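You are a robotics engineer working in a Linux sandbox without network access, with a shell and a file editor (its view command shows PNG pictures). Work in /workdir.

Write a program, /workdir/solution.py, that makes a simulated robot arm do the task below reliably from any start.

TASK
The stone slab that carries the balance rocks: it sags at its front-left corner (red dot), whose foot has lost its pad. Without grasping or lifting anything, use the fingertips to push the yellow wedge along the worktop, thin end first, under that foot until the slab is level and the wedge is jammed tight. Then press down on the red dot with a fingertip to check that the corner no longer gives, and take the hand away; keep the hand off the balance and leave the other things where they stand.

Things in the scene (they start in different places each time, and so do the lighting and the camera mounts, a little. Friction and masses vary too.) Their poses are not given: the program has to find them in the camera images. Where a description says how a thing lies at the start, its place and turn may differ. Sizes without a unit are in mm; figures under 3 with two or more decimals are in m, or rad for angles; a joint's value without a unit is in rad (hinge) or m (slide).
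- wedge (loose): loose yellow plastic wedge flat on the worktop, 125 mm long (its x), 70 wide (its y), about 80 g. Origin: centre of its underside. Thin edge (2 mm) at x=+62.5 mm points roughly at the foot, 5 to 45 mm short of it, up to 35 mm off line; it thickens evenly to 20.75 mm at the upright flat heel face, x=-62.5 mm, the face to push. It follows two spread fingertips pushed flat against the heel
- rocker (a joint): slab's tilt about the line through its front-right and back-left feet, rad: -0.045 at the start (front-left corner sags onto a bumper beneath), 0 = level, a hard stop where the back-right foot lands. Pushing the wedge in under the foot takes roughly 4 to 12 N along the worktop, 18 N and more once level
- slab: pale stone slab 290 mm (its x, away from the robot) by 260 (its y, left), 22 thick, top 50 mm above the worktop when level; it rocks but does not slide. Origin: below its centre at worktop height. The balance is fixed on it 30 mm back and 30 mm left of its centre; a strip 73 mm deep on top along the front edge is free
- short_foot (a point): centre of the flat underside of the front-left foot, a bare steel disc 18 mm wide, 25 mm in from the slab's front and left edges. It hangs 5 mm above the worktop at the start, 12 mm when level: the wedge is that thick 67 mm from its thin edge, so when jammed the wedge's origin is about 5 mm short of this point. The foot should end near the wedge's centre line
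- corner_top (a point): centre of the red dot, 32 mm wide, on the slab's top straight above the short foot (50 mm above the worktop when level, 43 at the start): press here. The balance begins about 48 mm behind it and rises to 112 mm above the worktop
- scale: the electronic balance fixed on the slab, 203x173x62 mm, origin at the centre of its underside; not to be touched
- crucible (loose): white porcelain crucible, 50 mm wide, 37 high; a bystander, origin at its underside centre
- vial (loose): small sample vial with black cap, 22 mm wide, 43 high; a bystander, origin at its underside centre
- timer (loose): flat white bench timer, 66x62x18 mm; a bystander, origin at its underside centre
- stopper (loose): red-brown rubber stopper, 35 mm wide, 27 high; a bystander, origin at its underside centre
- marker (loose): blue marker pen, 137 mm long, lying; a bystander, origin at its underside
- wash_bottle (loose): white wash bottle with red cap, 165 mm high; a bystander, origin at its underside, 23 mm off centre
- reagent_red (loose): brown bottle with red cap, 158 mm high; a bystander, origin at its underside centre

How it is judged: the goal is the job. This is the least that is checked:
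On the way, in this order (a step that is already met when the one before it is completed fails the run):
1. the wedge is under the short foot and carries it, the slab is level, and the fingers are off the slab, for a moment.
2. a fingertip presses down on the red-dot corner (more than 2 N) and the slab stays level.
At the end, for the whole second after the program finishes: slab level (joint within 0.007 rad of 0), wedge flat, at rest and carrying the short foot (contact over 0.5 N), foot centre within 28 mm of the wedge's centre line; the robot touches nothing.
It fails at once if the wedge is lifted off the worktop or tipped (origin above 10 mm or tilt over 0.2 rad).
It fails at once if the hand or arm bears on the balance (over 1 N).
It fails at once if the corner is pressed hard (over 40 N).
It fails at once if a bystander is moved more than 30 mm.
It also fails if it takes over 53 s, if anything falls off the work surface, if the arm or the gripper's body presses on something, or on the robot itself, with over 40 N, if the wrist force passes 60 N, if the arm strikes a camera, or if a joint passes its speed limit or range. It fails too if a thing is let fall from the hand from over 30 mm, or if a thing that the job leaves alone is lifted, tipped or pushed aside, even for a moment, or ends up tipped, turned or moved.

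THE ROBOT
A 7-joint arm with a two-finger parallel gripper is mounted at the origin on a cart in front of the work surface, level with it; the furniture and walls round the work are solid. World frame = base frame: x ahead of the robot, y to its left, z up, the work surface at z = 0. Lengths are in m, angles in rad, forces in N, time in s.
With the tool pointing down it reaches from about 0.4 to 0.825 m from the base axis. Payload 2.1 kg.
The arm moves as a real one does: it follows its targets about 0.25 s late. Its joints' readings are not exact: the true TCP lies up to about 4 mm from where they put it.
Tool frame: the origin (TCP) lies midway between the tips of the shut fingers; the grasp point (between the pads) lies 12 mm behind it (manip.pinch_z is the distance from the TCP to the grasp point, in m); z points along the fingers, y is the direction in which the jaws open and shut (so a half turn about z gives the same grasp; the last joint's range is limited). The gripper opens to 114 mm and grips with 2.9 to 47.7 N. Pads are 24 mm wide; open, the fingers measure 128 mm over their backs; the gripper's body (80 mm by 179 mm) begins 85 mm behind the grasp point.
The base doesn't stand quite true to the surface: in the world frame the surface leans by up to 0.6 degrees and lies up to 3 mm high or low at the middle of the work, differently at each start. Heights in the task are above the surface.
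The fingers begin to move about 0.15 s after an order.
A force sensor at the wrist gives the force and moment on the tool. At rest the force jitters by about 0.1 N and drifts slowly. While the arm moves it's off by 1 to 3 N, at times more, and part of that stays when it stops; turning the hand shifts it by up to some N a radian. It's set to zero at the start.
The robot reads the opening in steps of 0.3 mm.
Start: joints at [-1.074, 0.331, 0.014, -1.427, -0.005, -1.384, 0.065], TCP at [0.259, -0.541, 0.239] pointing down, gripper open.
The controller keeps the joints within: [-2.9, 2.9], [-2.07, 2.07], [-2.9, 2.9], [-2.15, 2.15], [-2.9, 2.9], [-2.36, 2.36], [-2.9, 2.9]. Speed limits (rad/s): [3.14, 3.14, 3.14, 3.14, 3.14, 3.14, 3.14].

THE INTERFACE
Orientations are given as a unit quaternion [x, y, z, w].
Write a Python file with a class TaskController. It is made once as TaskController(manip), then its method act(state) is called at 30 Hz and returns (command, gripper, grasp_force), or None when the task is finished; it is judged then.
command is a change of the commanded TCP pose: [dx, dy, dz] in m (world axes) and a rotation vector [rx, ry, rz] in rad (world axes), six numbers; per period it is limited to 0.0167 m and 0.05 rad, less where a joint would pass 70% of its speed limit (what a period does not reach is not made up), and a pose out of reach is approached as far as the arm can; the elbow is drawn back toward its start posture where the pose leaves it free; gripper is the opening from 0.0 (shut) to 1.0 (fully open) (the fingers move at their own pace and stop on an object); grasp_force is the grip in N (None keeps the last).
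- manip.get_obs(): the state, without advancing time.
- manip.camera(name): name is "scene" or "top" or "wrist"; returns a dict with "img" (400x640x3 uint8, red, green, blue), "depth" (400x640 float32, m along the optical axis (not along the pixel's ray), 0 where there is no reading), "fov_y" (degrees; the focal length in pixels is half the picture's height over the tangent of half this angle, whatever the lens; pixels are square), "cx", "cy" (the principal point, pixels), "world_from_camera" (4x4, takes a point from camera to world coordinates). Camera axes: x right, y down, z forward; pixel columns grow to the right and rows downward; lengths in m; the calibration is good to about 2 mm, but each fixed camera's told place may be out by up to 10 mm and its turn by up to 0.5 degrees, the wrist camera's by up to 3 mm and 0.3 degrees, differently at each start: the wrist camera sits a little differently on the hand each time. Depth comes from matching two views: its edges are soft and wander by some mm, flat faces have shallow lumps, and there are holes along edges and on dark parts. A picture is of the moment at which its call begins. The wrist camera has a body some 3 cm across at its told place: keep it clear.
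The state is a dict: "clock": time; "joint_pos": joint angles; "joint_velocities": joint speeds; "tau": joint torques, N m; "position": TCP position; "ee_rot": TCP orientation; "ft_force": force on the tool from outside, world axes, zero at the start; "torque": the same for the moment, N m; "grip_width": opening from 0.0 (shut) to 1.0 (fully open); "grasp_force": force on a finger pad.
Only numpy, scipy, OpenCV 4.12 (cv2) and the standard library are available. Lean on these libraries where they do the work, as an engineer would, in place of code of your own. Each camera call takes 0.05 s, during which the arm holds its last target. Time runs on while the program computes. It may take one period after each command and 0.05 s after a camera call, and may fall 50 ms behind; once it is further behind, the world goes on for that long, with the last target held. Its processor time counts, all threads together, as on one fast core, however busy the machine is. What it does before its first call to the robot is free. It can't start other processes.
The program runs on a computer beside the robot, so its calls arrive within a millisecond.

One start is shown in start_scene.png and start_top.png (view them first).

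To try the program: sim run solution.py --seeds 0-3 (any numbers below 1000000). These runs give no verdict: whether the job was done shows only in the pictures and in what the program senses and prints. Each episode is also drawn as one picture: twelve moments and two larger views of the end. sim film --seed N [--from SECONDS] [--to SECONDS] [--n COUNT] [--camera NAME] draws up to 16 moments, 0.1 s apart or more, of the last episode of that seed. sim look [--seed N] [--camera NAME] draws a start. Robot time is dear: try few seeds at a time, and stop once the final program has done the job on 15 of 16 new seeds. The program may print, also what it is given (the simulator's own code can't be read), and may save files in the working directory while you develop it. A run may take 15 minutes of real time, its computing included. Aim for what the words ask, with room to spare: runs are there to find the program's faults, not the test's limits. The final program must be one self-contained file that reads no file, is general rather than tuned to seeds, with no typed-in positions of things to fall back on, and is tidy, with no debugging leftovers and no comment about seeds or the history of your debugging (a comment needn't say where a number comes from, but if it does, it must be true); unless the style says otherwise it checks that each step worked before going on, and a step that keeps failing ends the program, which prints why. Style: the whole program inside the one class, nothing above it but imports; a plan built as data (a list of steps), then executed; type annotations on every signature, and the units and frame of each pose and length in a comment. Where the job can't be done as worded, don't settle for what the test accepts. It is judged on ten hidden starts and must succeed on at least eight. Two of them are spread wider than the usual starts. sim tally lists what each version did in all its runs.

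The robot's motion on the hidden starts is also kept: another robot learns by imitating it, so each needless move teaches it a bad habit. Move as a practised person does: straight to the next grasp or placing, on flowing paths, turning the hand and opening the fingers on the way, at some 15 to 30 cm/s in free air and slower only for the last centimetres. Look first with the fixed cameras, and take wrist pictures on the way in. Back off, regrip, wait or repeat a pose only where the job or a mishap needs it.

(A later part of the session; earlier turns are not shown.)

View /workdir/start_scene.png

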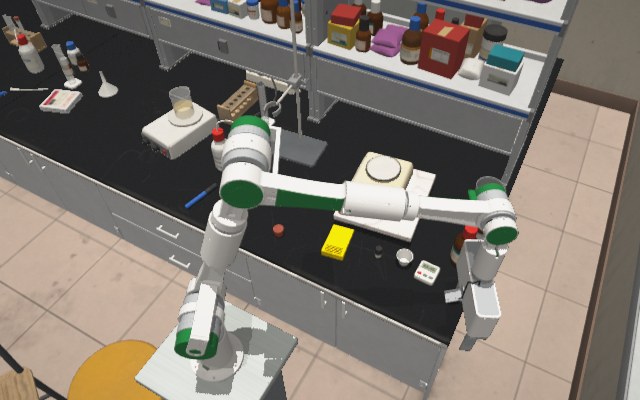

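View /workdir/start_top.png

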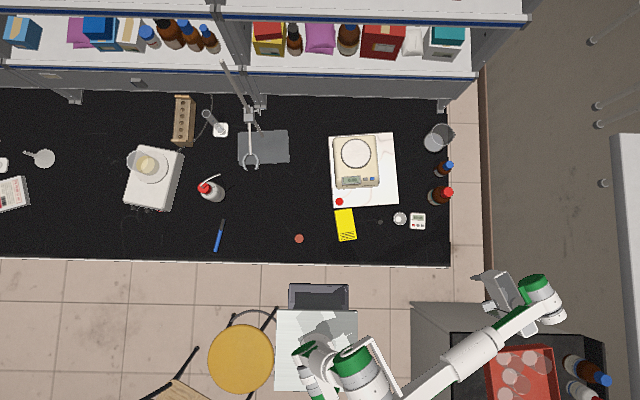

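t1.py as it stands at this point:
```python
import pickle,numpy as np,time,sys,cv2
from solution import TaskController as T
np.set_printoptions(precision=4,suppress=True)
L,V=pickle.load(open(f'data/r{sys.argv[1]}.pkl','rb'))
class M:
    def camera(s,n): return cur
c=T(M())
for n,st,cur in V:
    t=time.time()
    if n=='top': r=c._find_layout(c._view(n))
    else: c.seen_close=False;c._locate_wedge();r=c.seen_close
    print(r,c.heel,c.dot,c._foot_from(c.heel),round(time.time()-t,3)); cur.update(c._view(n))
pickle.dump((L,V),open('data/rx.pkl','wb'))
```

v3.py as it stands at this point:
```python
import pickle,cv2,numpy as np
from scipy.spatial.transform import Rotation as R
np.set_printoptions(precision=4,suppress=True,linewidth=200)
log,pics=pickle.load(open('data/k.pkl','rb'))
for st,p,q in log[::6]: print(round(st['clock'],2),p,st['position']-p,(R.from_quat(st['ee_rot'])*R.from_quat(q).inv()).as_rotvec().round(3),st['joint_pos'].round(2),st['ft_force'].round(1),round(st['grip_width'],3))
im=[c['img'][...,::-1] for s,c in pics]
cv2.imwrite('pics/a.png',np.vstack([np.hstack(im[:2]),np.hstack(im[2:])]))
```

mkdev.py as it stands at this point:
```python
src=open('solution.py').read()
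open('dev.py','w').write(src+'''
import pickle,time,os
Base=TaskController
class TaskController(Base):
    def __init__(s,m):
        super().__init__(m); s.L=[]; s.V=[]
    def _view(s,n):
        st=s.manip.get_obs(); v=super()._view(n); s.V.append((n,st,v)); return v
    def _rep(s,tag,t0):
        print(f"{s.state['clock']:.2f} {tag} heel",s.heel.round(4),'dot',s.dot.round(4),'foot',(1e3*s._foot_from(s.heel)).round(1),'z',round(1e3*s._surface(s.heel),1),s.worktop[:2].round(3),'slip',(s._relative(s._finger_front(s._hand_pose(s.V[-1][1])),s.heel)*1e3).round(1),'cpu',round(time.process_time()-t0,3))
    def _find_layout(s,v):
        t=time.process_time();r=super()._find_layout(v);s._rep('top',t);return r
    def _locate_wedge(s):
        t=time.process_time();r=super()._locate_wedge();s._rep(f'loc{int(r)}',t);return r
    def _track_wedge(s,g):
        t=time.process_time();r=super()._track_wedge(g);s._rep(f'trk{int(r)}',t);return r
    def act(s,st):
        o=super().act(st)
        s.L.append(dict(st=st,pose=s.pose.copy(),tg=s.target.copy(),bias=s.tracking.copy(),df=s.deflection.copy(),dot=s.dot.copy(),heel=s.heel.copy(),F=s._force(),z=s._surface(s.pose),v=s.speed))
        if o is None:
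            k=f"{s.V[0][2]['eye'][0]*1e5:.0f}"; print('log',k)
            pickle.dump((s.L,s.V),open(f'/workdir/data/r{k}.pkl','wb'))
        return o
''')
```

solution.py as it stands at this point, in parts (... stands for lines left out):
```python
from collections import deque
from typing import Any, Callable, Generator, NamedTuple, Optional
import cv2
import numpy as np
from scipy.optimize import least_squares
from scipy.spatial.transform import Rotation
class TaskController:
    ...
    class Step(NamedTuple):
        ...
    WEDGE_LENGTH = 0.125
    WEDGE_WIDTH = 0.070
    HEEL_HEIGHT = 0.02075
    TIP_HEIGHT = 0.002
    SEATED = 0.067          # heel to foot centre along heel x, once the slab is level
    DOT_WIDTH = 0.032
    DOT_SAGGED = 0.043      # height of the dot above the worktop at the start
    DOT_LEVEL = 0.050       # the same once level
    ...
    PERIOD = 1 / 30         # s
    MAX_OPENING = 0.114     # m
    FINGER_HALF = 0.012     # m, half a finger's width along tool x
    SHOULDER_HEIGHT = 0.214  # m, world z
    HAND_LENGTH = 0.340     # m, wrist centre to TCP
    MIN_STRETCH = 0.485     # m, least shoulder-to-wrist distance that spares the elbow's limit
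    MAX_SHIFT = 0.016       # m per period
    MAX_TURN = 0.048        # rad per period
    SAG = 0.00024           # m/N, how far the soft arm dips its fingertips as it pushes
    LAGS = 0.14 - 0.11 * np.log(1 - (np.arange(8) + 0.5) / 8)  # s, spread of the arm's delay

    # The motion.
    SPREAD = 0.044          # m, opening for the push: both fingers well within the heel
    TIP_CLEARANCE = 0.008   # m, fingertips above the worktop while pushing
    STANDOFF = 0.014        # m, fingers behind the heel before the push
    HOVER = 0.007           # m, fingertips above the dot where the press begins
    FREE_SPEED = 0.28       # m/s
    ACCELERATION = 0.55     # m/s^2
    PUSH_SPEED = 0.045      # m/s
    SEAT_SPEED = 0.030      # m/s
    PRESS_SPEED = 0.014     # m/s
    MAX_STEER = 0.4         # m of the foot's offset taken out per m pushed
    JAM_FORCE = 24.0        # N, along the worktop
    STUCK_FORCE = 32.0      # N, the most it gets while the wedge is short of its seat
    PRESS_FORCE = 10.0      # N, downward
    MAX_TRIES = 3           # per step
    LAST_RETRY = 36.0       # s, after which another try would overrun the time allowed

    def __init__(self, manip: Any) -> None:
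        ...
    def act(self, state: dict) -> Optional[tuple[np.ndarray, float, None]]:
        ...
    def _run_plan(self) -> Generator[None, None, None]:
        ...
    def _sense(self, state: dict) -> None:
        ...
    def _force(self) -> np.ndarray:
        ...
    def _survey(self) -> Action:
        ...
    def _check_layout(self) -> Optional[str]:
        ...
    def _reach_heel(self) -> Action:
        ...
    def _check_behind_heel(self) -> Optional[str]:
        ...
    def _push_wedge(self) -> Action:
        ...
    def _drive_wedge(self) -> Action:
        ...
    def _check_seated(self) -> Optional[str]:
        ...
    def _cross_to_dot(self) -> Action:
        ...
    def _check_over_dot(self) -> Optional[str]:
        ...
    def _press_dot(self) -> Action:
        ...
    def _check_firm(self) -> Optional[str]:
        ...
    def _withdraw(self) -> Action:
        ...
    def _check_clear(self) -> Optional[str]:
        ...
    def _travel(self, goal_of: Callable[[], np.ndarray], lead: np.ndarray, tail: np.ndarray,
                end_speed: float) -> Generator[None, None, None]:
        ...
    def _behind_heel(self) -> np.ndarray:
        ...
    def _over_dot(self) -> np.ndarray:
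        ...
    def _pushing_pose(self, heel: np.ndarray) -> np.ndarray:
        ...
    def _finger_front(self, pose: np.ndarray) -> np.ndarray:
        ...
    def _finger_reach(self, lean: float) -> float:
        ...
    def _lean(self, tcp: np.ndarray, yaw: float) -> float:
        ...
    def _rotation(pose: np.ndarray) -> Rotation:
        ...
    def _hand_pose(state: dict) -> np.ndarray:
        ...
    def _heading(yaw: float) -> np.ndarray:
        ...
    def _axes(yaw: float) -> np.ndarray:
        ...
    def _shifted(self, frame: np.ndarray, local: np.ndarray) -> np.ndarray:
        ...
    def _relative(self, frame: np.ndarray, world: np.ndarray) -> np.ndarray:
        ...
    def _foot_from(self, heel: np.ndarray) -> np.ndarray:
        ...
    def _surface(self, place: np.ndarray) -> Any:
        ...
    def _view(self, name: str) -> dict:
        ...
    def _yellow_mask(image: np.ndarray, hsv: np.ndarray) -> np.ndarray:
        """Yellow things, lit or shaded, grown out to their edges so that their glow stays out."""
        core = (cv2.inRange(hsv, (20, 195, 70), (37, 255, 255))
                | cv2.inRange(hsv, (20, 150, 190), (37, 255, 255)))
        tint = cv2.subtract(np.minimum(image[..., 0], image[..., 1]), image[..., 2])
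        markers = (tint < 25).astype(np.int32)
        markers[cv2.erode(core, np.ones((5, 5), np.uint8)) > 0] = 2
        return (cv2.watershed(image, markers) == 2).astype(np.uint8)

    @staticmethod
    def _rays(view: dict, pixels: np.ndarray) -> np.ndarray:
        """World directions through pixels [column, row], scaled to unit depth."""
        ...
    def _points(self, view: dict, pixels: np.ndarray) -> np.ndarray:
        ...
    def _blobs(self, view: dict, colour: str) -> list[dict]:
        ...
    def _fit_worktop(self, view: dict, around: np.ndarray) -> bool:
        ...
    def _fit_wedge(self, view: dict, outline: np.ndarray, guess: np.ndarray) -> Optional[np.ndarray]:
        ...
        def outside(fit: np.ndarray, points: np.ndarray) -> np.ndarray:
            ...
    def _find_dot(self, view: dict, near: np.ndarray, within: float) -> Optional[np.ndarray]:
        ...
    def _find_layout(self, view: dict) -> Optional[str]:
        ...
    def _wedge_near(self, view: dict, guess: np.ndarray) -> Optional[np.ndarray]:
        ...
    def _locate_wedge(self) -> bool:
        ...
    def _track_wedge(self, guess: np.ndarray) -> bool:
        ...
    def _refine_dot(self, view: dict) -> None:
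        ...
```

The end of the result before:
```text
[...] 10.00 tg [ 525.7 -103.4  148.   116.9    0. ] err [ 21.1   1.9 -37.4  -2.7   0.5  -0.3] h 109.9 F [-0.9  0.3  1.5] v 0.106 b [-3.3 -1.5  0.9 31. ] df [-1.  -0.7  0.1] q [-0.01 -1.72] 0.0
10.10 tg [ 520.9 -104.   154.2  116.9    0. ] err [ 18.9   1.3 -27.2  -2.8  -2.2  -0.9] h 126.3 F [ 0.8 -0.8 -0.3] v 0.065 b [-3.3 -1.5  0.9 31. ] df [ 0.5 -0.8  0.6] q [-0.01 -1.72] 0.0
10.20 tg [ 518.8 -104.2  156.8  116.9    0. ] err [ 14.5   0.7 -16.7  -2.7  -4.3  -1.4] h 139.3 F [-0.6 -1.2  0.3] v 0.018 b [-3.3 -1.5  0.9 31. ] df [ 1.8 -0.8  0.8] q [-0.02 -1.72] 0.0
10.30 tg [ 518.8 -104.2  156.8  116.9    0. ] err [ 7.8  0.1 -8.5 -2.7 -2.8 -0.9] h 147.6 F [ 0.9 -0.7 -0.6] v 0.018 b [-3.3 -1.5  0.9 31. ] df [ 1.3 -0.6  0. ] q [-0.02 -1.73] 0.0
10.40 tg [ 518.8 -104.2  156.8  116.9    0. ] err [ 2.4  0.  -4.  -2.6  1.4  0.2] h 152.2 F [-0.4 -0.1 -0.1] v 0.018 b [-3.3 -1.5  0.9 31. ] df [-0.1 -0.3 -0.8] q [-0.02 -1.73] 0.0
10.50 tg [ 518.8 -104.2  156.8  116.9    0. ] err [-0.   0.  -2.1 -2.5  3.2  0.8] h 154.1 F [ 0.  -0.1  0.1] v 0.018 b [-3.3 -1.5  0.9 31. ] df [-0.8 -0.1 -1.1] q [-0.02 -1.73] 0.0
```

```bash
cd /workdir; sed -i 's/SAG = 0.00024 /SAG = 0.00028 /; s/JAM_FORCE = 24.0/JAM_FORCE = 21.0/' solution.py; time sim look --seed 10 --camera top; ls pics; python3 -c "
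import cv2,glob
for f in glob.glob('pics/look*'): print(f,cv2.imread(f).shape)"
```

```text
picture: /workdir/pics/look_1.png
a.png
b.png
film_5_3.png
film_6_1.png
film_7_1.png
film_8_2.png
look_1.png
pics/look_1.png (400, 640, 3)

real	0m1.784s
user	0m0.022s
sys	0m0.004s
```

```bash
cd /workdir; mkdir -p looks; for s in $(seq 10 69); do f=$(sim look --seed $s --camera top | grep -oP '/workdir\S+png'); mv $f looks/$s.png; done; cat > scan.py <<'E'
import cv2,numpy as np,glob
rows=[];T=[]
for s in range(10,70):
    im=cv2.imread(f'looks/{s}.png');c=im[140:280,280:420];h=cv2.cvtColor(cv2.resize(c,None,fx=4,fy=4),cv2.COLOR_BGR2HSV)
    y=cv2.inRange(h,(20,170,140),(37,255,255));cs=max(cv2.findContours(y,0,1)[0],key=cv2.contourArea)
    (cx,cy),(w,hh),a=cv2.minAreaRect(cs);a=np.radians(a);u=np.array([np.cos(a),np.sin(a)]) if w>hh else np.array([-np.sin(a),np.cos(a)])
    if u[1]>0:u=-u
    r=cv2.inRange(h,(0,180,100),(8,255,255))|cv2.inRange(h,(172,180,100),(180,255,255));n,l,st,ce=cv2.connectedComponentsWithStats(r)
    d=ce[1+np.argmax(st[1:,4])]-[cx,cy];k=1.0
    print(s,'ahead %.0f aside %.0f yaw %.2f  row %.0f col %.0f len %.0f S %d V %d'%(d@u+max(w,hh)/2,d@[u[1],-u[0]],np.arctan2(-u[0],-u[1]),cy,cx,max(w,hh),*np.median(h[y>0][:,1:],0)))
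    t=cv2.resize(im[120:280,270:430],None,fx=1.2,fy=1.2);cv2.putText(t,str(s),(2,16),0,.6,(0,255,0),2);T.append(t)
cv2.imwrite('pics/a.png',np.vstack([np.hstack(T[i:i+10]) for i in range(0,60,10)]))
E
python3 scan.py
```

View /workdir/pics/a.png

```text
10 ahead 169 aside -5 yaw -0.13  row 286 col 234 len 124 S 213 V 246
11 ahead 157 aside 8 yaw -0.06  row 349 col 218 len 128 S 230 V 246
12 ahead 151 aside -11 yaw -0.10  row 377 col 148 len 126 S 205 V 230
13 ahead 172 aside -9 yaw 0.18  row 292 col 122 len 127 S 195 V 242
14 ahead 161 aside 6 yaw -0.05  row 332 col 197 len 127 S 229 V 242
15 ahead 171 aside 0 yaw -0.21  row 306 col 31 len 124 S 175 V 218
16 ahead 172 aside 2 yaw -0.20  row 343 col 176 len 125 S 205 V 225
17 ahead 154 aside 12 yaw -0.14  row 376 col 143 len 128 S 190 V 227
18 ahead 161 aside -3 yaw -0.17  row 402 col 233 len 128 S 218 V 243
19 ahead 157 aside -3 yaw -0.21  row 380 col 205 len 126 S 202 V 233
20 ahead 174 aside 10 yaw 0.10  row 372 col 253 len 128 S 214 V 183
21 ahead 150 aside -7 yaw -0.05  row 402 col 235 len 125 S 191 V 235
22 ahead 156 aside -17 yaw 0.16  row 396 col 135 len 127 S 212 V 227
23 ahead 154 aside 13 yaw -0.15  row 354 col 46 len 126 S 239 V 241
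24 ahead 160 aside -19 yaw 0.07  row 373 col 167 len 127 S 184 V 219
25 ahead 170 aside -4 yaw -0.20  row 352 col 174 len 126 S 204 V 234
26 ahead 168 aside 2 yaw -0.09  row 365 col 286 len 127 S 200 V 231
27 ahead 160 aside 6 yaw -0.27  row 345 col 195 len 126 S 221 V 238
28 ahead 168 aside -2 yaw 0.00  row 352 col 20 len 131 S 201 V 232
29 ahead 153 aside -10 yaw -0.00  row 324 col 260 len 125 S 234 V 242
30 ahead 154 aside 13 yaw -0.02  row 381 col 148 len 125 S 208 V 245
31 ahead 157 aside -8 yaw 0.10  row 292 col 147 len 123 S 180 V 229
32 ahead 149 aside -23 yaw 0.02  row 362 col 165 len 125 S 200 V 221
33 ahead 166 aside 0 yaw -0.17  row 371 col 285 len 127 S 207 V 229
34 ahead 156 aside -13 yaw 0.09  row 354 col 143 len 125 S 180 V 222
35 ahead 176 aside -5 yaw 0.26  row 397 col 190 len 127 S 188 V 228
36 ahead 164 aside 5 yaw -0.09  row 408 col 313 len 128 S 191 V 222
37 ahead 163 aside -8 yaw -0.03  row 342 col 137 len 125 S 215 V 226
38 ahead 172 aside 1 yaw 0.07  row 413 col 194 len 129 S 193 V 221
39 ahead 156 aside 8 yaw 0.05  row 368 col 116 len 126 S 211 V 224
40 ahead 155 aside 2 yaw -0.18  row 318 col 220 len 127 S 198 V 233
41 ahead 178 aside 6 yaw 0.08  row 425 col 150 len 126 S 182 V 243
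42 ahead 23 aside 35 yaw -1.57  row 310 col 198 len 56 S 181 V 179
43 ahead 162 aside 6 yaw 0.18  row 326 col 272 len 127 S 232 V 224
44 ahead 170 aside -16 yaw 0.13  row 349 col 119 len 127 S 224 V 243
45 ahead 156 aside -10 yaw 0.12  row 369 col 247 len 127 S 228 V 237
46 ahead 165 aside -14 yaw -0.02  row 304 col 130 len 126 S 219 V 223
47 ahead 169 aside 13 yaw -0.12  row 339 col 289 len 128 S 210 V 233
48 ahead 153 aside -8 yaw 0.18  row 364 col 134 len 125 S 213 V 230
49 ahead 174 aside -11 yaw 0.03  row 387 col 247 len 127 S 195 V 231
50 ahead 158 aside 21 yaw 0.15  row 332 col 196 len 126 S 226 V 248
51 ahead 170 aside -10 yaw -0.14  row 390 col 248 len 128 S 225 V 221
52 ahead 151 aside 15 yaw -0.28  row 346 col 121 len 127 S 230 V 244
53 ahead 156 aside -27 yaw 0.32  row 353 col 246 len 128 S 220 V 239
54 ahead 157 aside -13 yaw 0.15  row 410 col 242 len 123 S 171 V 222
55 ahead 159 aside 8 yaw -0.23  row 372 col 54 len 128 S 189 V 228
56 ahead 162 aside 0 yaw -0.06  row 352 col 221 len 124 S 205 V 244
57 ahead 171 aside 12 yaw -0.12  row 404 col 189 len 128 S 220 V 226
58 ahead 170 aside 12 yaw -0.13  row 309 col 39 len 126 S 200 V 237
59 ahead 167 aside 33 yaw -0.14  row 369 col 225 len 126 S 208 V 227
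60 ahead 160 aside 10 yaw 0.05  row 388 col 242 len 128 S 203 V 227
61 ahead 153 aside -9 yaw 0.00  row 358 col 196 len 127 S 199 V 225
62 ahead 153 aside -5 yaw 0.00  row 402 col 178 len 127 S 219 V 227
63 ahead 168 aside 11 yaw -0.03  row 344 col 183 len 124 S 195 V 235
64 ahead 174 aside -4 yaw -0.19  row 416 col 129 len 130 S 202 V 226
65 ahead 159 aside 24 yaw -0.22  row 384 col 106 len 129 S 221 V 241
66 ahead 152 aside 20 yaw 0.04  row 375 col 193 len 125 S 217 V 227
67 ahead 150 aside 21 yaw -0.10  row 374 col 291 len 125 S 228 V 236
68 ahead 157 aside 14 yaw 0.06  row 337 col 147 len 123 S 202 V 241
69 ahead 154 aside 12 yaw -0.03  row 407 col 217 len 125 S 180 V 238
```

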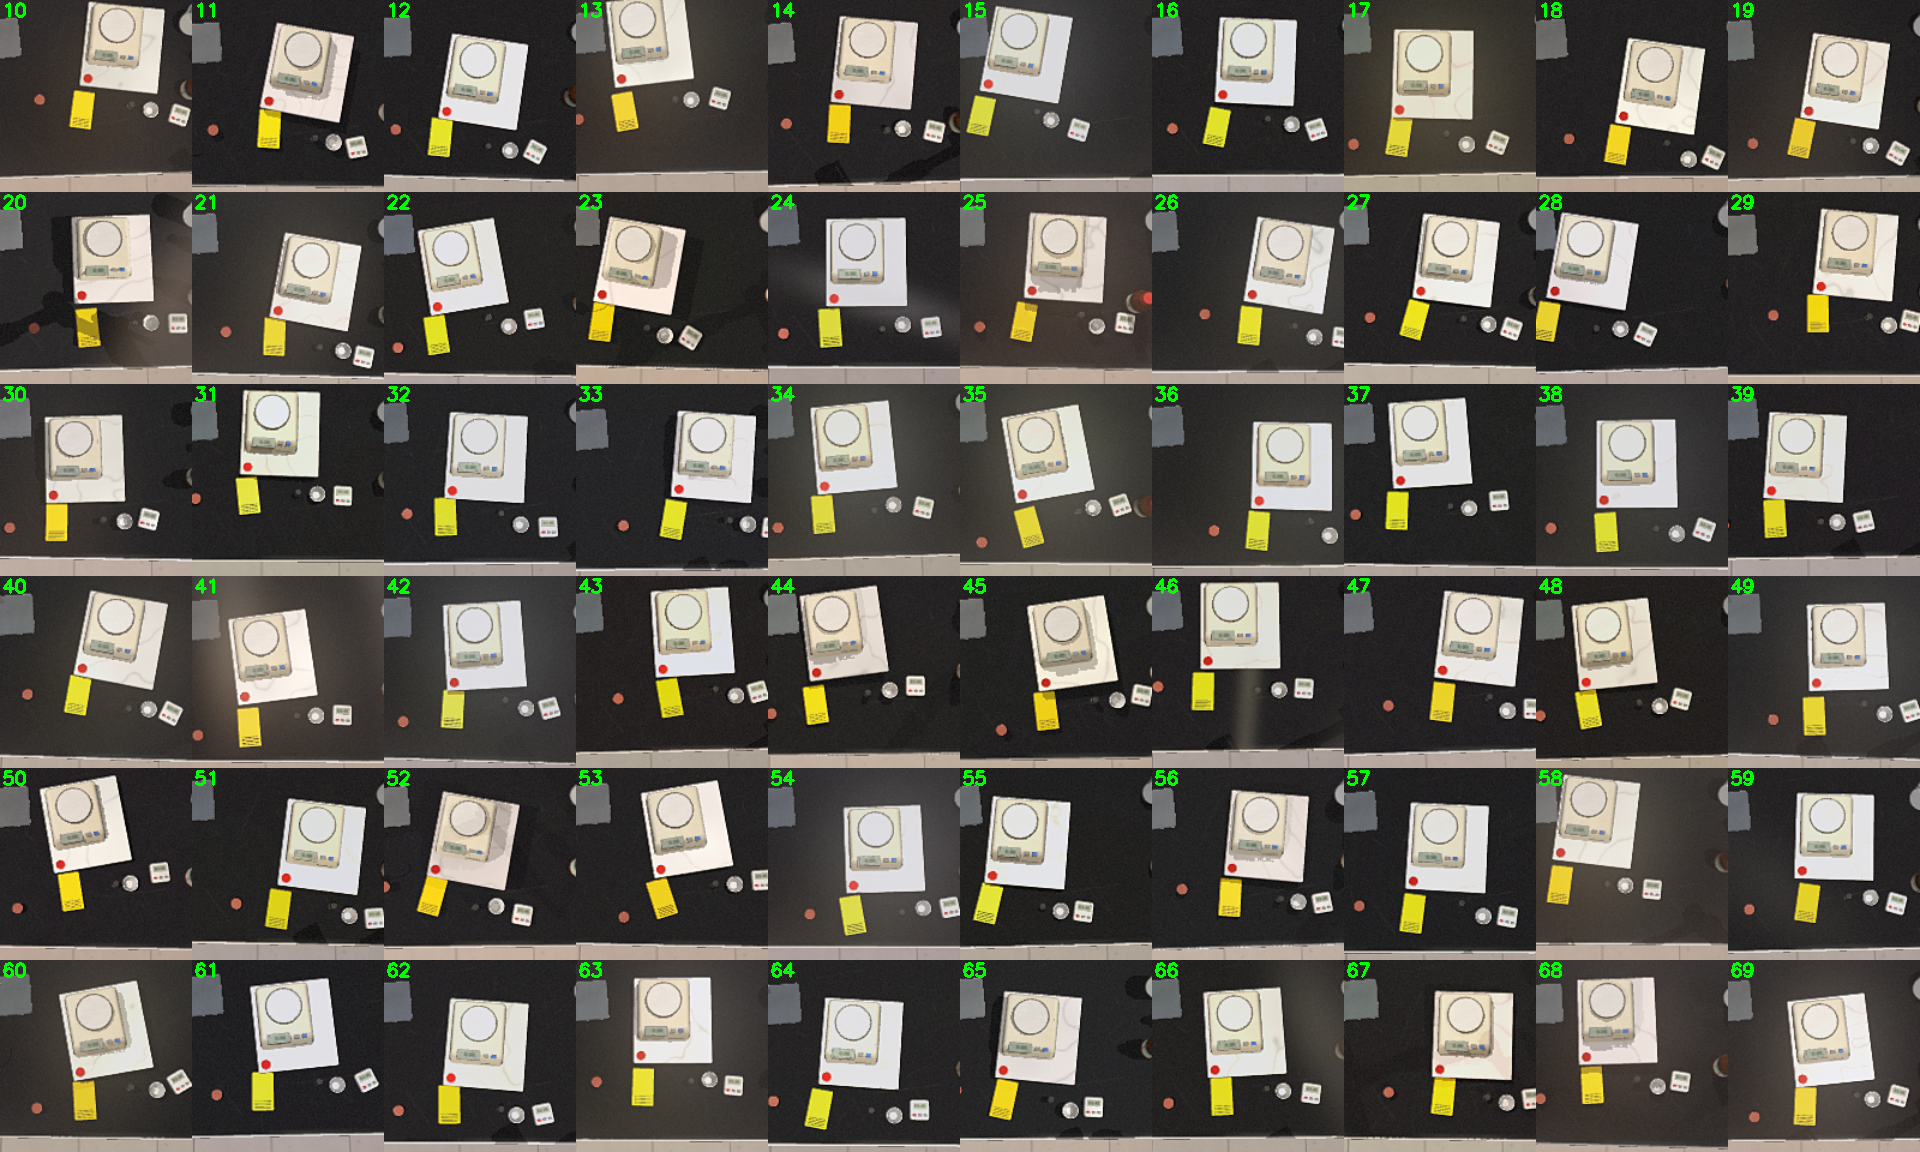

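```bash
cd /workdir; python3 - <<'E'
s=open('solution.py').read()
i=s.index('        core = (cv2.inRange');j=s.index('        return (cv2.watershed')
s=s[:i]+'''        tint = cv2.subtract(np.minimum(image[..., 0], image[..., 1]), image[..., 2])
        yellowish = cv2.inRange(hsv, (20, 110, 60), (40, 255, 255))
        kernel = np.ones((5, 5), np.uint8)
        purity = cv2.erode(hsv[..., 1] & yellowish, kernel)
        vivid = cv2.erode(tint & yellowish, kernel) > 110
        markers = (tint < 25).astype(np.int32)
        markers[vivid | (purity > 0.8 * purity.max())] = 2
'''+s[j:]
open('solution.py','w').write(s)
m=open('mkdev.py').read()
m=m.replace("        if o is None:\n","""        if o is None:
            v=s._view('wrist'); s._fit_worktop(v,s.heel[:2]); P=s._points(v,np.mgrid[:640:2,:400:2].reshape(2,-1).T)
            h=P[:,2]-s._surface(P); m=(abs(h-.048)<.008)&(np.linalg.norm(P[:,:2]-s.dot,axis=1)<.3); A=np.c_[P[:,:2]-s.dot,np.ones(len(P))]
            for band in(.004,.002,.002): x=np.linalg.lstsq(A[m],h[m],rcond=None)[0]; m&=abs(A@x-h)<band
            u=s._axes(s.heel[2])@[.66,-.75]; old=s.heel.copy(); s._track_wedge(s.heel); s.V.pop()
            print('END slab tilt %.4f dot h %.1f'%(-x[:2]@u,x[2]*1e3),'minFz %.1f'%min(l['F'][2] for l in s.L if l['pose'][2]-l['z']<.03),'minh %.1f'%(1e3*min(l['pose'][2]-l['z'] for l in s.L)),'q4 %.3f q3 %.2f'%(min(l['st']['joint_pos'][3] for l in s.L),max(abs(l['st']['joint_pos'][2]) for l in s.L)))
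""")
open('mkdev.py','w').write(m)
E
python3 - <<'E'
import cv2,numpy as np
from solution import TaskController as T
o=[]
for s in range(10,70):
    im=cv2.GaussianBlur(cv2.imread(f'/workdir/looks/{s}.png')[...,::-1].copy(),(3,3),0);h=cv2.cvtColor(im,cv2.COLOR_RGB2HSV)
    y=T._yellow_mask(im,h)[140:280,270:420].copy();c=max(cv2.findContours(y,0,1)[0],key=cv2.contourArea)
    r=(cv2.inRange(h,(0,130,60),(9,255,255))|cv2.inRange(h,(171,130,60),(180,255,255)));x,yy,w,hh=cv2.boundingRect(c)
    o.append((s,int(cv2.contourArea(c)),int((r[140+yy-16:140+yy,270+x-10:270+x+w+10]>0).sum())))
print(o)
E
python3 t1.py 42196; python3 mkdev.py; sim run dev.py --seeds 20,41,42,53,59 | tee o.txt
```

```text
[(10, 447, 38), (11, 478, 39), (12, 461, 36), (13, 466, 34), (14, 474, 39), (15, 477, 36), (16, 465, 35), (17, 487, 41), (18, 476, 36), (19, 466, 37), (20, 469, 39), (21, 448, 35), (22, 469, 41), (23, 470, 41), (24, 479, 34), (25, 463, 34), (26, 469, 36), (27, 459, 37), (28, 472, 41), (29, 445, 41), (30, 455, 39), (31, 436, 39), (32, 458, 36), (33, 477, 39), (34, 468, 36), (35, 482, 32), (36, 479, 39), (37, 471, 39), (38, 492, 38), (39, 474, 38), (40, 473, 37), (41, 481, 35), (42, 463, 33), (43, 470, 40), (44, 469, 41), (45, 475, 38), (46, 461, 40), (47, 488, 43), (48, 462, 41), (49, 476, 34), (50, 463, 37), (51, 487, 41), (52, 461, 43), (53, 470, 41), (54, 466, 34), (55, 481, 41), (56, 456, 39), (57, 480, 38), (58, 464, 37), (59, 464, 38), (60, 479, 38), (61, 459, 41), (62, 476, 40), (63, 449, 33), (64, 485, 41), (65, 482, 37), (66, 463, 40), (67, 462, 38), (68, 452, 35), (69, 470, 33)]
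None [ 0.3927 -0.0595  0.1959] [ 0.5511 -0.0412] [ 0.159  -0.0129] 0.014
False [ 0.3992 -0.069   0.1904] [ 0.5577 -0.0509] [ 0.159  -0.0123] 0.011
False [ 0.3994 -0.0684  0.1896] [ 0.5579 -0.0504] [ 0.159  -0.0122] 0.009
False [ 0.4093 -0.0668  0.1873] [ 0.5678 -0.049 ] [ 0.1591 -0.012 ] 0.011
False [ 0.428  -0.0646  0.1725] [ 0.5866 -0.0474] [ 0.1592 -0.0103] 0.011
False [ 0.4431 -0.0629  0.1621] [ 0.6018 -0.0463] [ 0.1593 -0.0092] 0.011
False [ 0.4642 -0.0607  0.1466] [ 0.623  -0.0448] [ 0.1595 -0.0075] 0.013
False [ 0.4954 -0.0578  0.1486] [ 0.6543 -0.0419] [ 0.1595 -0.0077] 0.015
seed 20: ran (12.02 s)
  peaks (forces smoothed over 0.04 s; joint_speed as a share of its limit): {'wrist_N': 24.77, 'joint_speed': 0.18}
  printed:
    0.00 top heel [ 0.3969 -0.0974  0.0715] dot [ 0.5638 -0.0736] foot [168.2  11.8] z 7.2 [ 0.006 -0.011] slip [-350.9  314.8 1194.4] cpu 0.007
    1.75 loc1 heel [ 0.4026 -0.0864  0.0643] dot [ 0.5695 -0.063 ] foot [168.1  12.7] z 2.3 [ 0.007 -0.009] slip [ 36.7 134.3 145.5] cpu 0.017
    2.27 loc1 heel [ 0.4024 -0.0857  0.0609] dot [ 0.5693 -0.0625] foot [168.   13.1] z 2.6 [ 0.007 -0.008] slip [22.3 28.3 -6. ] cpu 0.013
    3.42 trk1 heel [ 0.411  -0.0839  0.0675] dot [ 0.5693 -0.0625] foot [159.4  10.7] z 2.7 [ 0.007 -0.008] slip [-0.2  0.9  0.6] cpu 0.011
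    3.87 trk1 heel [ 0.4296 -0.0812  0.0816] dot [ 0.5693 -0.0625] foot [140.7   7.3] z 2.8 [ 0.007 -0.008] slip [-0.4  0.9  0.6] cpu 0.013
    4.32 trk1 heel [ 0.4478 -0.0786  0.092 ] dot [ 0.5693 -0.0625] foot [122.4   4.9] z 2.9 [ 0.007 -0.008] slip [-0.2  0.9 -0.8] cpu 0.013
    4.77 trk1 heel [ 0.4623 -0.0786  0.1038] dot [ 0.5693 -0.0625] foot [108.   5.] z 3.0 [ 0.007 -0.008] slip [-0.7  0.9  0.8] cpu 0.013
    5.25 trk1 heel [ 0.4845 -0.0724  0.1188] dot [ 0.5689 -0.0632] foot [84.8 -0.9] z 3.1 [ 0.007 -0.008] slip [-0.7  0.8  1.6] cpu 0.015
    7.10 trk1 heel [ 0.5063 -0.0707  0.1138] dot [ 0.5699 -0.0636] foot [64.  -0.2] z 3.2 [ 0.007 -0.008] slip [-0.7  1.   2.4] cpu 0.011
    wedge -3.0 mm short of its nominal seat, foot -0.2 mm off its centre line
    corner gave 0.2 mm under 12.8 N, at 49.3 mm above the worktop
    done: the wedge is jammed and the corner is firm
    10.62 trk1 heel [ 0.5052 -0.0702  0.1136] dot [ 0.5691 -0.0632] foot [64.3 -0.3] z 3.5 [ 0.006 -0.005] slip [-27.8   0.6   1.8] cpu 0.011
    END slab tilt -0.0003 dot h 50.1 minFz -2.2 minh 7.5 q4 -2.089 q3 0.28
    log 41132
seed 41: ran (12.2 s)
  peaks (forces smoothed over 0.04 s; joint_speed as a share of its limit): {'wrist_N': 25.31, 'joint_speed': 0.18}
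  printed:
    0.00 top heel [0.3665 0.0267 0.0792] dot [0.526 0.046] foot [160.6   6.7] z 0.1 [-0.005 -0.003] slip [-476.4  341.4 1204. ] cpu 0.011
    2.12 loc1 heel [0.3785 0.0226 0.0766] dot [0.538  0.0418] foot [160.6   6.9] z 3.9 [ 0.006 -0.017] slip [ 42.3 132.6  84.8] cpu 0.02
    2.63 loc1 heel [0.3784 0.0241 0.0716] dot [0.538  0.0431] foot [160.5   7.5] z 4.6 [ 0.003 -0.016] slip [24.  32.5 -2.8] cpu 0.017
    3.78 trk1 heel [0.388  0.0269 0.0745] dot [0.538  0.0431] foot [150.7   4.9] z 4.6 [ 0.003 -0.016] slip [ 1.4  1.8 -0.9] cpu 0.015
    4.23 trk1 heel [0.4074 0.0317 0.0914] dot [0.538  0.0431] foot [131.   -0.5] z 4.6 [ 0.003 -0.016] slip [1.1 1.5 1. ] cpu 0.013
    4.68 trk1 heel [0.4231 0.031  0.0883] dot [0.538  0.0431] foot [115.5   1.9] z 4.6 [ 0.003 -0.016] slip [ 0.9  1.6 -0.9] cpu 0.013
    5.13 trk1 heel [0.4423 0.0332 0.091 ] dot [0.5372 0.0435] foot [95.5  1.7] z 4.6 [ 0.003 -0.016] slip [ 0.6  1.6 -2.6] cpu 0.013
    7.15 trk1 heel [0.4746 0.0365 0.1026] dot [0.5386 0.0431] foot [64.4 -0. ] z 4.7 [ 0.003 -0.016] slip [ 0.5  1.6 -0.3] cpu 0.013
    wedge -2.6 mm short of its nominal seat, foot -0.0 mm off its centre line
    corner gave 0.2 mm under 12.9 N, at 48.3 mm above the worktop
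    done: the wedge is jammed and the corner is firm
    10.80 trk1 heel [0.4738 0.0364 0.1054] dot [0.5377 0.0429] foot [64.2 -0.3] z 6.2 [ 0.002 -0.011] slip [-26.8  -0.1   3. ] cpu 0.012
    END slab tilt -0.0004 dot h 49.9 minFz -1.2 minh 7.1 q4 -2.094 q3 0.33
    log 38771
seed 42: ran (11.77 s)
  peaks (forces smoothed over 0.04 s; joint_speed as a share of its limit): {'wrist_N': 25.2, 'joint_speed': 0.18}
  printed:
    0.00 top heel [ 0.4333 -0.0207 -0.0397] dot [ 0.5797 -0.0255] foot [146.5   1. ] z 7.7 [-0.001  0.002] slip [-403.9  379.1 1082.5] cpu 0.008
    1.98 loc1 heel [ 0.4327 -0.0142 -0.0233] dot [ 0.5791 -0.0182] foot [146.5  -0.6] z 4.0 [0.006 0.001] slip [ 29.2 147.8 120.8] cpu 0.018
    2.53 loc1 heel [ 0.432  -0.0134 -0.0345] dot [ 0.5784 -0.0179] foot [146.5   0.5] z 4.4 [0.006 0.003] slip [19.8 31.9 -6.2] cpu 0.015
    3.68 trk1 heel [ 0.4407 -0.0127 -0.0336] dot [ 0.5784 -0.0179] foot [137.8  -0.6] z 4.5 [0.006 0.003] slip [-0.6  2.3  1.7] cpu 0.014
    4.13 trk1 heel [ 0.4594 -0.0131 -0.0317] dot [ 0.5784 -0.0179] foot [119.1  -1.1] z 4.6 [0.006 0.003] slip [-0.8  2.3  2.7] cpu 0.009
    4.58 trk1 heel [ 0.4762 -0.0139 -0.0322] dot [ 0.5784 -0.0179] foot [102.3  -0.7] z 4.7 [0.006 0.003] slip [-0.8  2.4  2.2] cpu 0.011
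    5.07 trk1 heel [ 0.4967 -0.0147 -0.0366] dot [ 0.5791 -0.0183] foot [82.4 -0.6] z 4.8 [0.006 0.003] slip [-0.9  2.3  3.5] cpu 0.013
    6.78 trk1 heel [ 0.5159 -0.0158 -0.0418] dot [ 0.5796 -0.0186] foot [63.7 -0.1] z 4.9 [0.006 0.003] slip [-1.   2.4  1.1] cpu 0.014
    wedge -3.3 mm short of its nominal seat, foot -0.1 mm off its centre line
    corner gave 0.1 mm under 12.0 N, at 49.0 mm above the worktop
    done: the wedge is jammed and the corner is firm
    10.37 trk1 heel [ 0.5165 -0.0156 -0.0429] dot [ 0.5797 -0.0185] foot [63.3 -0.2] z 4.5 [0.006 0.005] slip [-25.3   0.5   1.4] cpu 0.011
    END slab tilt 0.0001 dot h 50.0 minFz -3.1 minh 7.3 q4 -2.088 q3 0.30
    log 38660
seed 53: ran (11.6 s)
  peaks (forces smoothed over 0.04 s; joint_speed as a share of its limit): {'wrist_N': 25.66, 'joint_speed': 0.22}
  printed:
    0.00 top heel [ 0.4224 -0.0754  0.3259] dot [ 0.5732 -0.0504] foot [150.8 -24.6] z 3.1 [-0.004 -0.005] slip [-361.1  348.3 1449.5] cpu 0.008
    1.85 loc1 heel [ 0.4261 -0.0664  0.3167] dot [ 0.577  -0.0419] foot [151.1 -23.7] z 3.3 [-0.001 -0.005] slip [ 70.2 114.9 136.5] cpu 0.017
    2.33 loc1 heel [ 0.4251 -0.0657  0.3148] dot [ 0.576  -0.0413] foot [151.1 -23.5] z 3.4 [-0.001 -0.003] slip [30.3 26.3 -1.8] cpu 0.017
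    3.48 trk1 heel [ 0.4342 -0.0632  0.2988] dot [ 0.576  -0.0413] foot [142.  -20.8] z 3.4 [-0.001 -0.003] slip [0.6 1.6 0.3] cpu 0.013
    3.93 trk1 heel [ 0.4531 -0.0605  0.2655] dot [ 0.576  -0.0413] foot [123.6 -13.7] z 3.4 [-0.001 -0.003] slip [0.4 1.7 0.1] cpu 0.01
    4.38 trk1 heel [ 0.469  -0.0591  0.2289] dot [ 0.576  -0.0413] foot [108.3  -6.9] z 3.3 [-0.001 -0.003] slip [ 0.4  1.8 -0.7] cpu 0.012
    4.87 trk1 heel [ 0.4906 -0.0561  0.205 ] dot [ 0.5762 -0.0418] foot [86.7 -3.4] z 3.3 [-0.001 -0.003] slip [0.2 1.8 1.3] cpu 0.012
    6.82 trk1 heel [ 0.5146 -0.053   0.1822] dot [ 0.5773 -0.0419] foot [63.6 -0.5] z 3.3 [-0.001 -0.003] slip [ 0.4  1.9 -2.9] cpu 0.013
    wedge -3.4 mm short of its nominal seat, foot -0.5 mm off its centre line
    corner gave 0.2 mm under 11.5 N, at 50.9 mm above the worktop
    done: the wedge is jammed and the corner is firm
    10.20 trk1 heel [ 0.5144 -0.0523  0.1811] dot [ 0.5772 -0.0414] foot [63.8 -0.6] z 2.9 [-0.002 -0.   ] slip [-26.    0.9   0.3] cpu 0.013
    END slab tilt -0.0002 dot h 50.0 minFz -2.7 minh 7.0 q4 -2.094 q3 0.30
    log 40013
seed 59: ran (11.95 s)
  peaks (forces smoothed over 0.04 s; joint_speed as a share of its limit): {'wrist_N': 25.63, 'joint_speed': 0.18}
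  printed:
    0.00 top heel [ 0.4184 -0.0563 -0.1653] dot [ 0.5826 -0.0498] foot [161.   33.4] z 7.1 [-0.004 -0.011] slip [-380.1  351.   958.8] cpu 0.008
    1.88 loc1 heel [ 0.4259 -0.0446 -0.1583] dot [ 0.5902 -0.0378] foot [161.2  32.6] z 1.9 [ 0.004 -0.008] slip [ 15.7 150.6 114.7] cpu 0.016
    2.43 loc1 heel [ 0.4259 -0.0445 -0.1736] dot [ 0.5902 -0.0384] foot [160.7  34.3] z 2.1 [ 0.003 -0.007] slip [ 17.5  29.8 -14.1] cpu 0.014
    3.58 trk1 heel [ 0.436  -0.0435 -0.1562] dot [ 0.5902 -0.0384] foot [151.5  29. ] z 2.1 [ 0.003 -0.007] slip [ 0.7  1.  -0.1] cpu 0.012
    4.03 trk1 heel [ 0.4548 -0.044  -0.1277] dot [ 0.5902 -0.0384] foot [133.5  22.8] z 2.2 [ 0.003 -0.007] slip [ 0.5  1.  -1. ] cpu 0.008
    4.48 trk1 heel [ 0.4708 -0.0432 -0.0943] dot [ 0.5902 -0.0384] foot [118.4  16. ] z 2.2 [ 0.003 -0.007] slip [ 0.4  1.  -2. ] cpu 0.01
    4.93 trk1 heel [ 0.4904 -0.0431 -0.0568] dot [ 0.5902 -0.0384] foot [99.3 10.3] z 2.3 [ 0.003 -0.007] slip [ 0.4  0.9 -1.8] cpu 0.011
    5.45 trk1 heel [ 0.5121 -0.0381 -0.0114] dot [ 0.591 -0.04 ] foot [79. -1.] z 2.3 [ 0.003 -0.007] slip [ 0.4  0.9 -0.6] cpu 0.01
    7.10 trk1 heel [ 0.5272 -0.0396 -0.0038] dot [ 0.5912 -0.0403] foot [64.  -0.4] z 2.4 [ 0.003 -0.007] slip [0.2 0.9 3.1] cpu 0.013
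    wedge -3.0 mm short of its nominal seat, foot -0.4 mm off its centre line
    corner gave 0.2 mm under 11.5 N, at 50.9 mm above the worktop
    done: the wedge is jammed and the corner is firm
    10.55 trk1 heel [ 0.5266 -0.039  -0.0027] dot [ 0.5907 -0.0397] foot [64.1 -0.5] z 2.6 [ 0.004 -0.004] slip [-26.8   1.    2.1] cpu 0.013
    END slab tilt -0.0000 dot h 50.0 minFz -1.8 minh 7.3 q4 -2.085 q3 0.28
    log 40352
seed 20 drawn, picture: /workdir/pics/film_13_20.png
seed 41 drawn, picture: /workdir/pics/film_13_41.png
seed 42 drawn, picture: /workdir/pics/film_13_42.png
seed 53 drawn, picture: /workdir/pics/film_13_53.png
seed 59 drawn, picture: /workdir/pics/film_13_59.png
5 run
```

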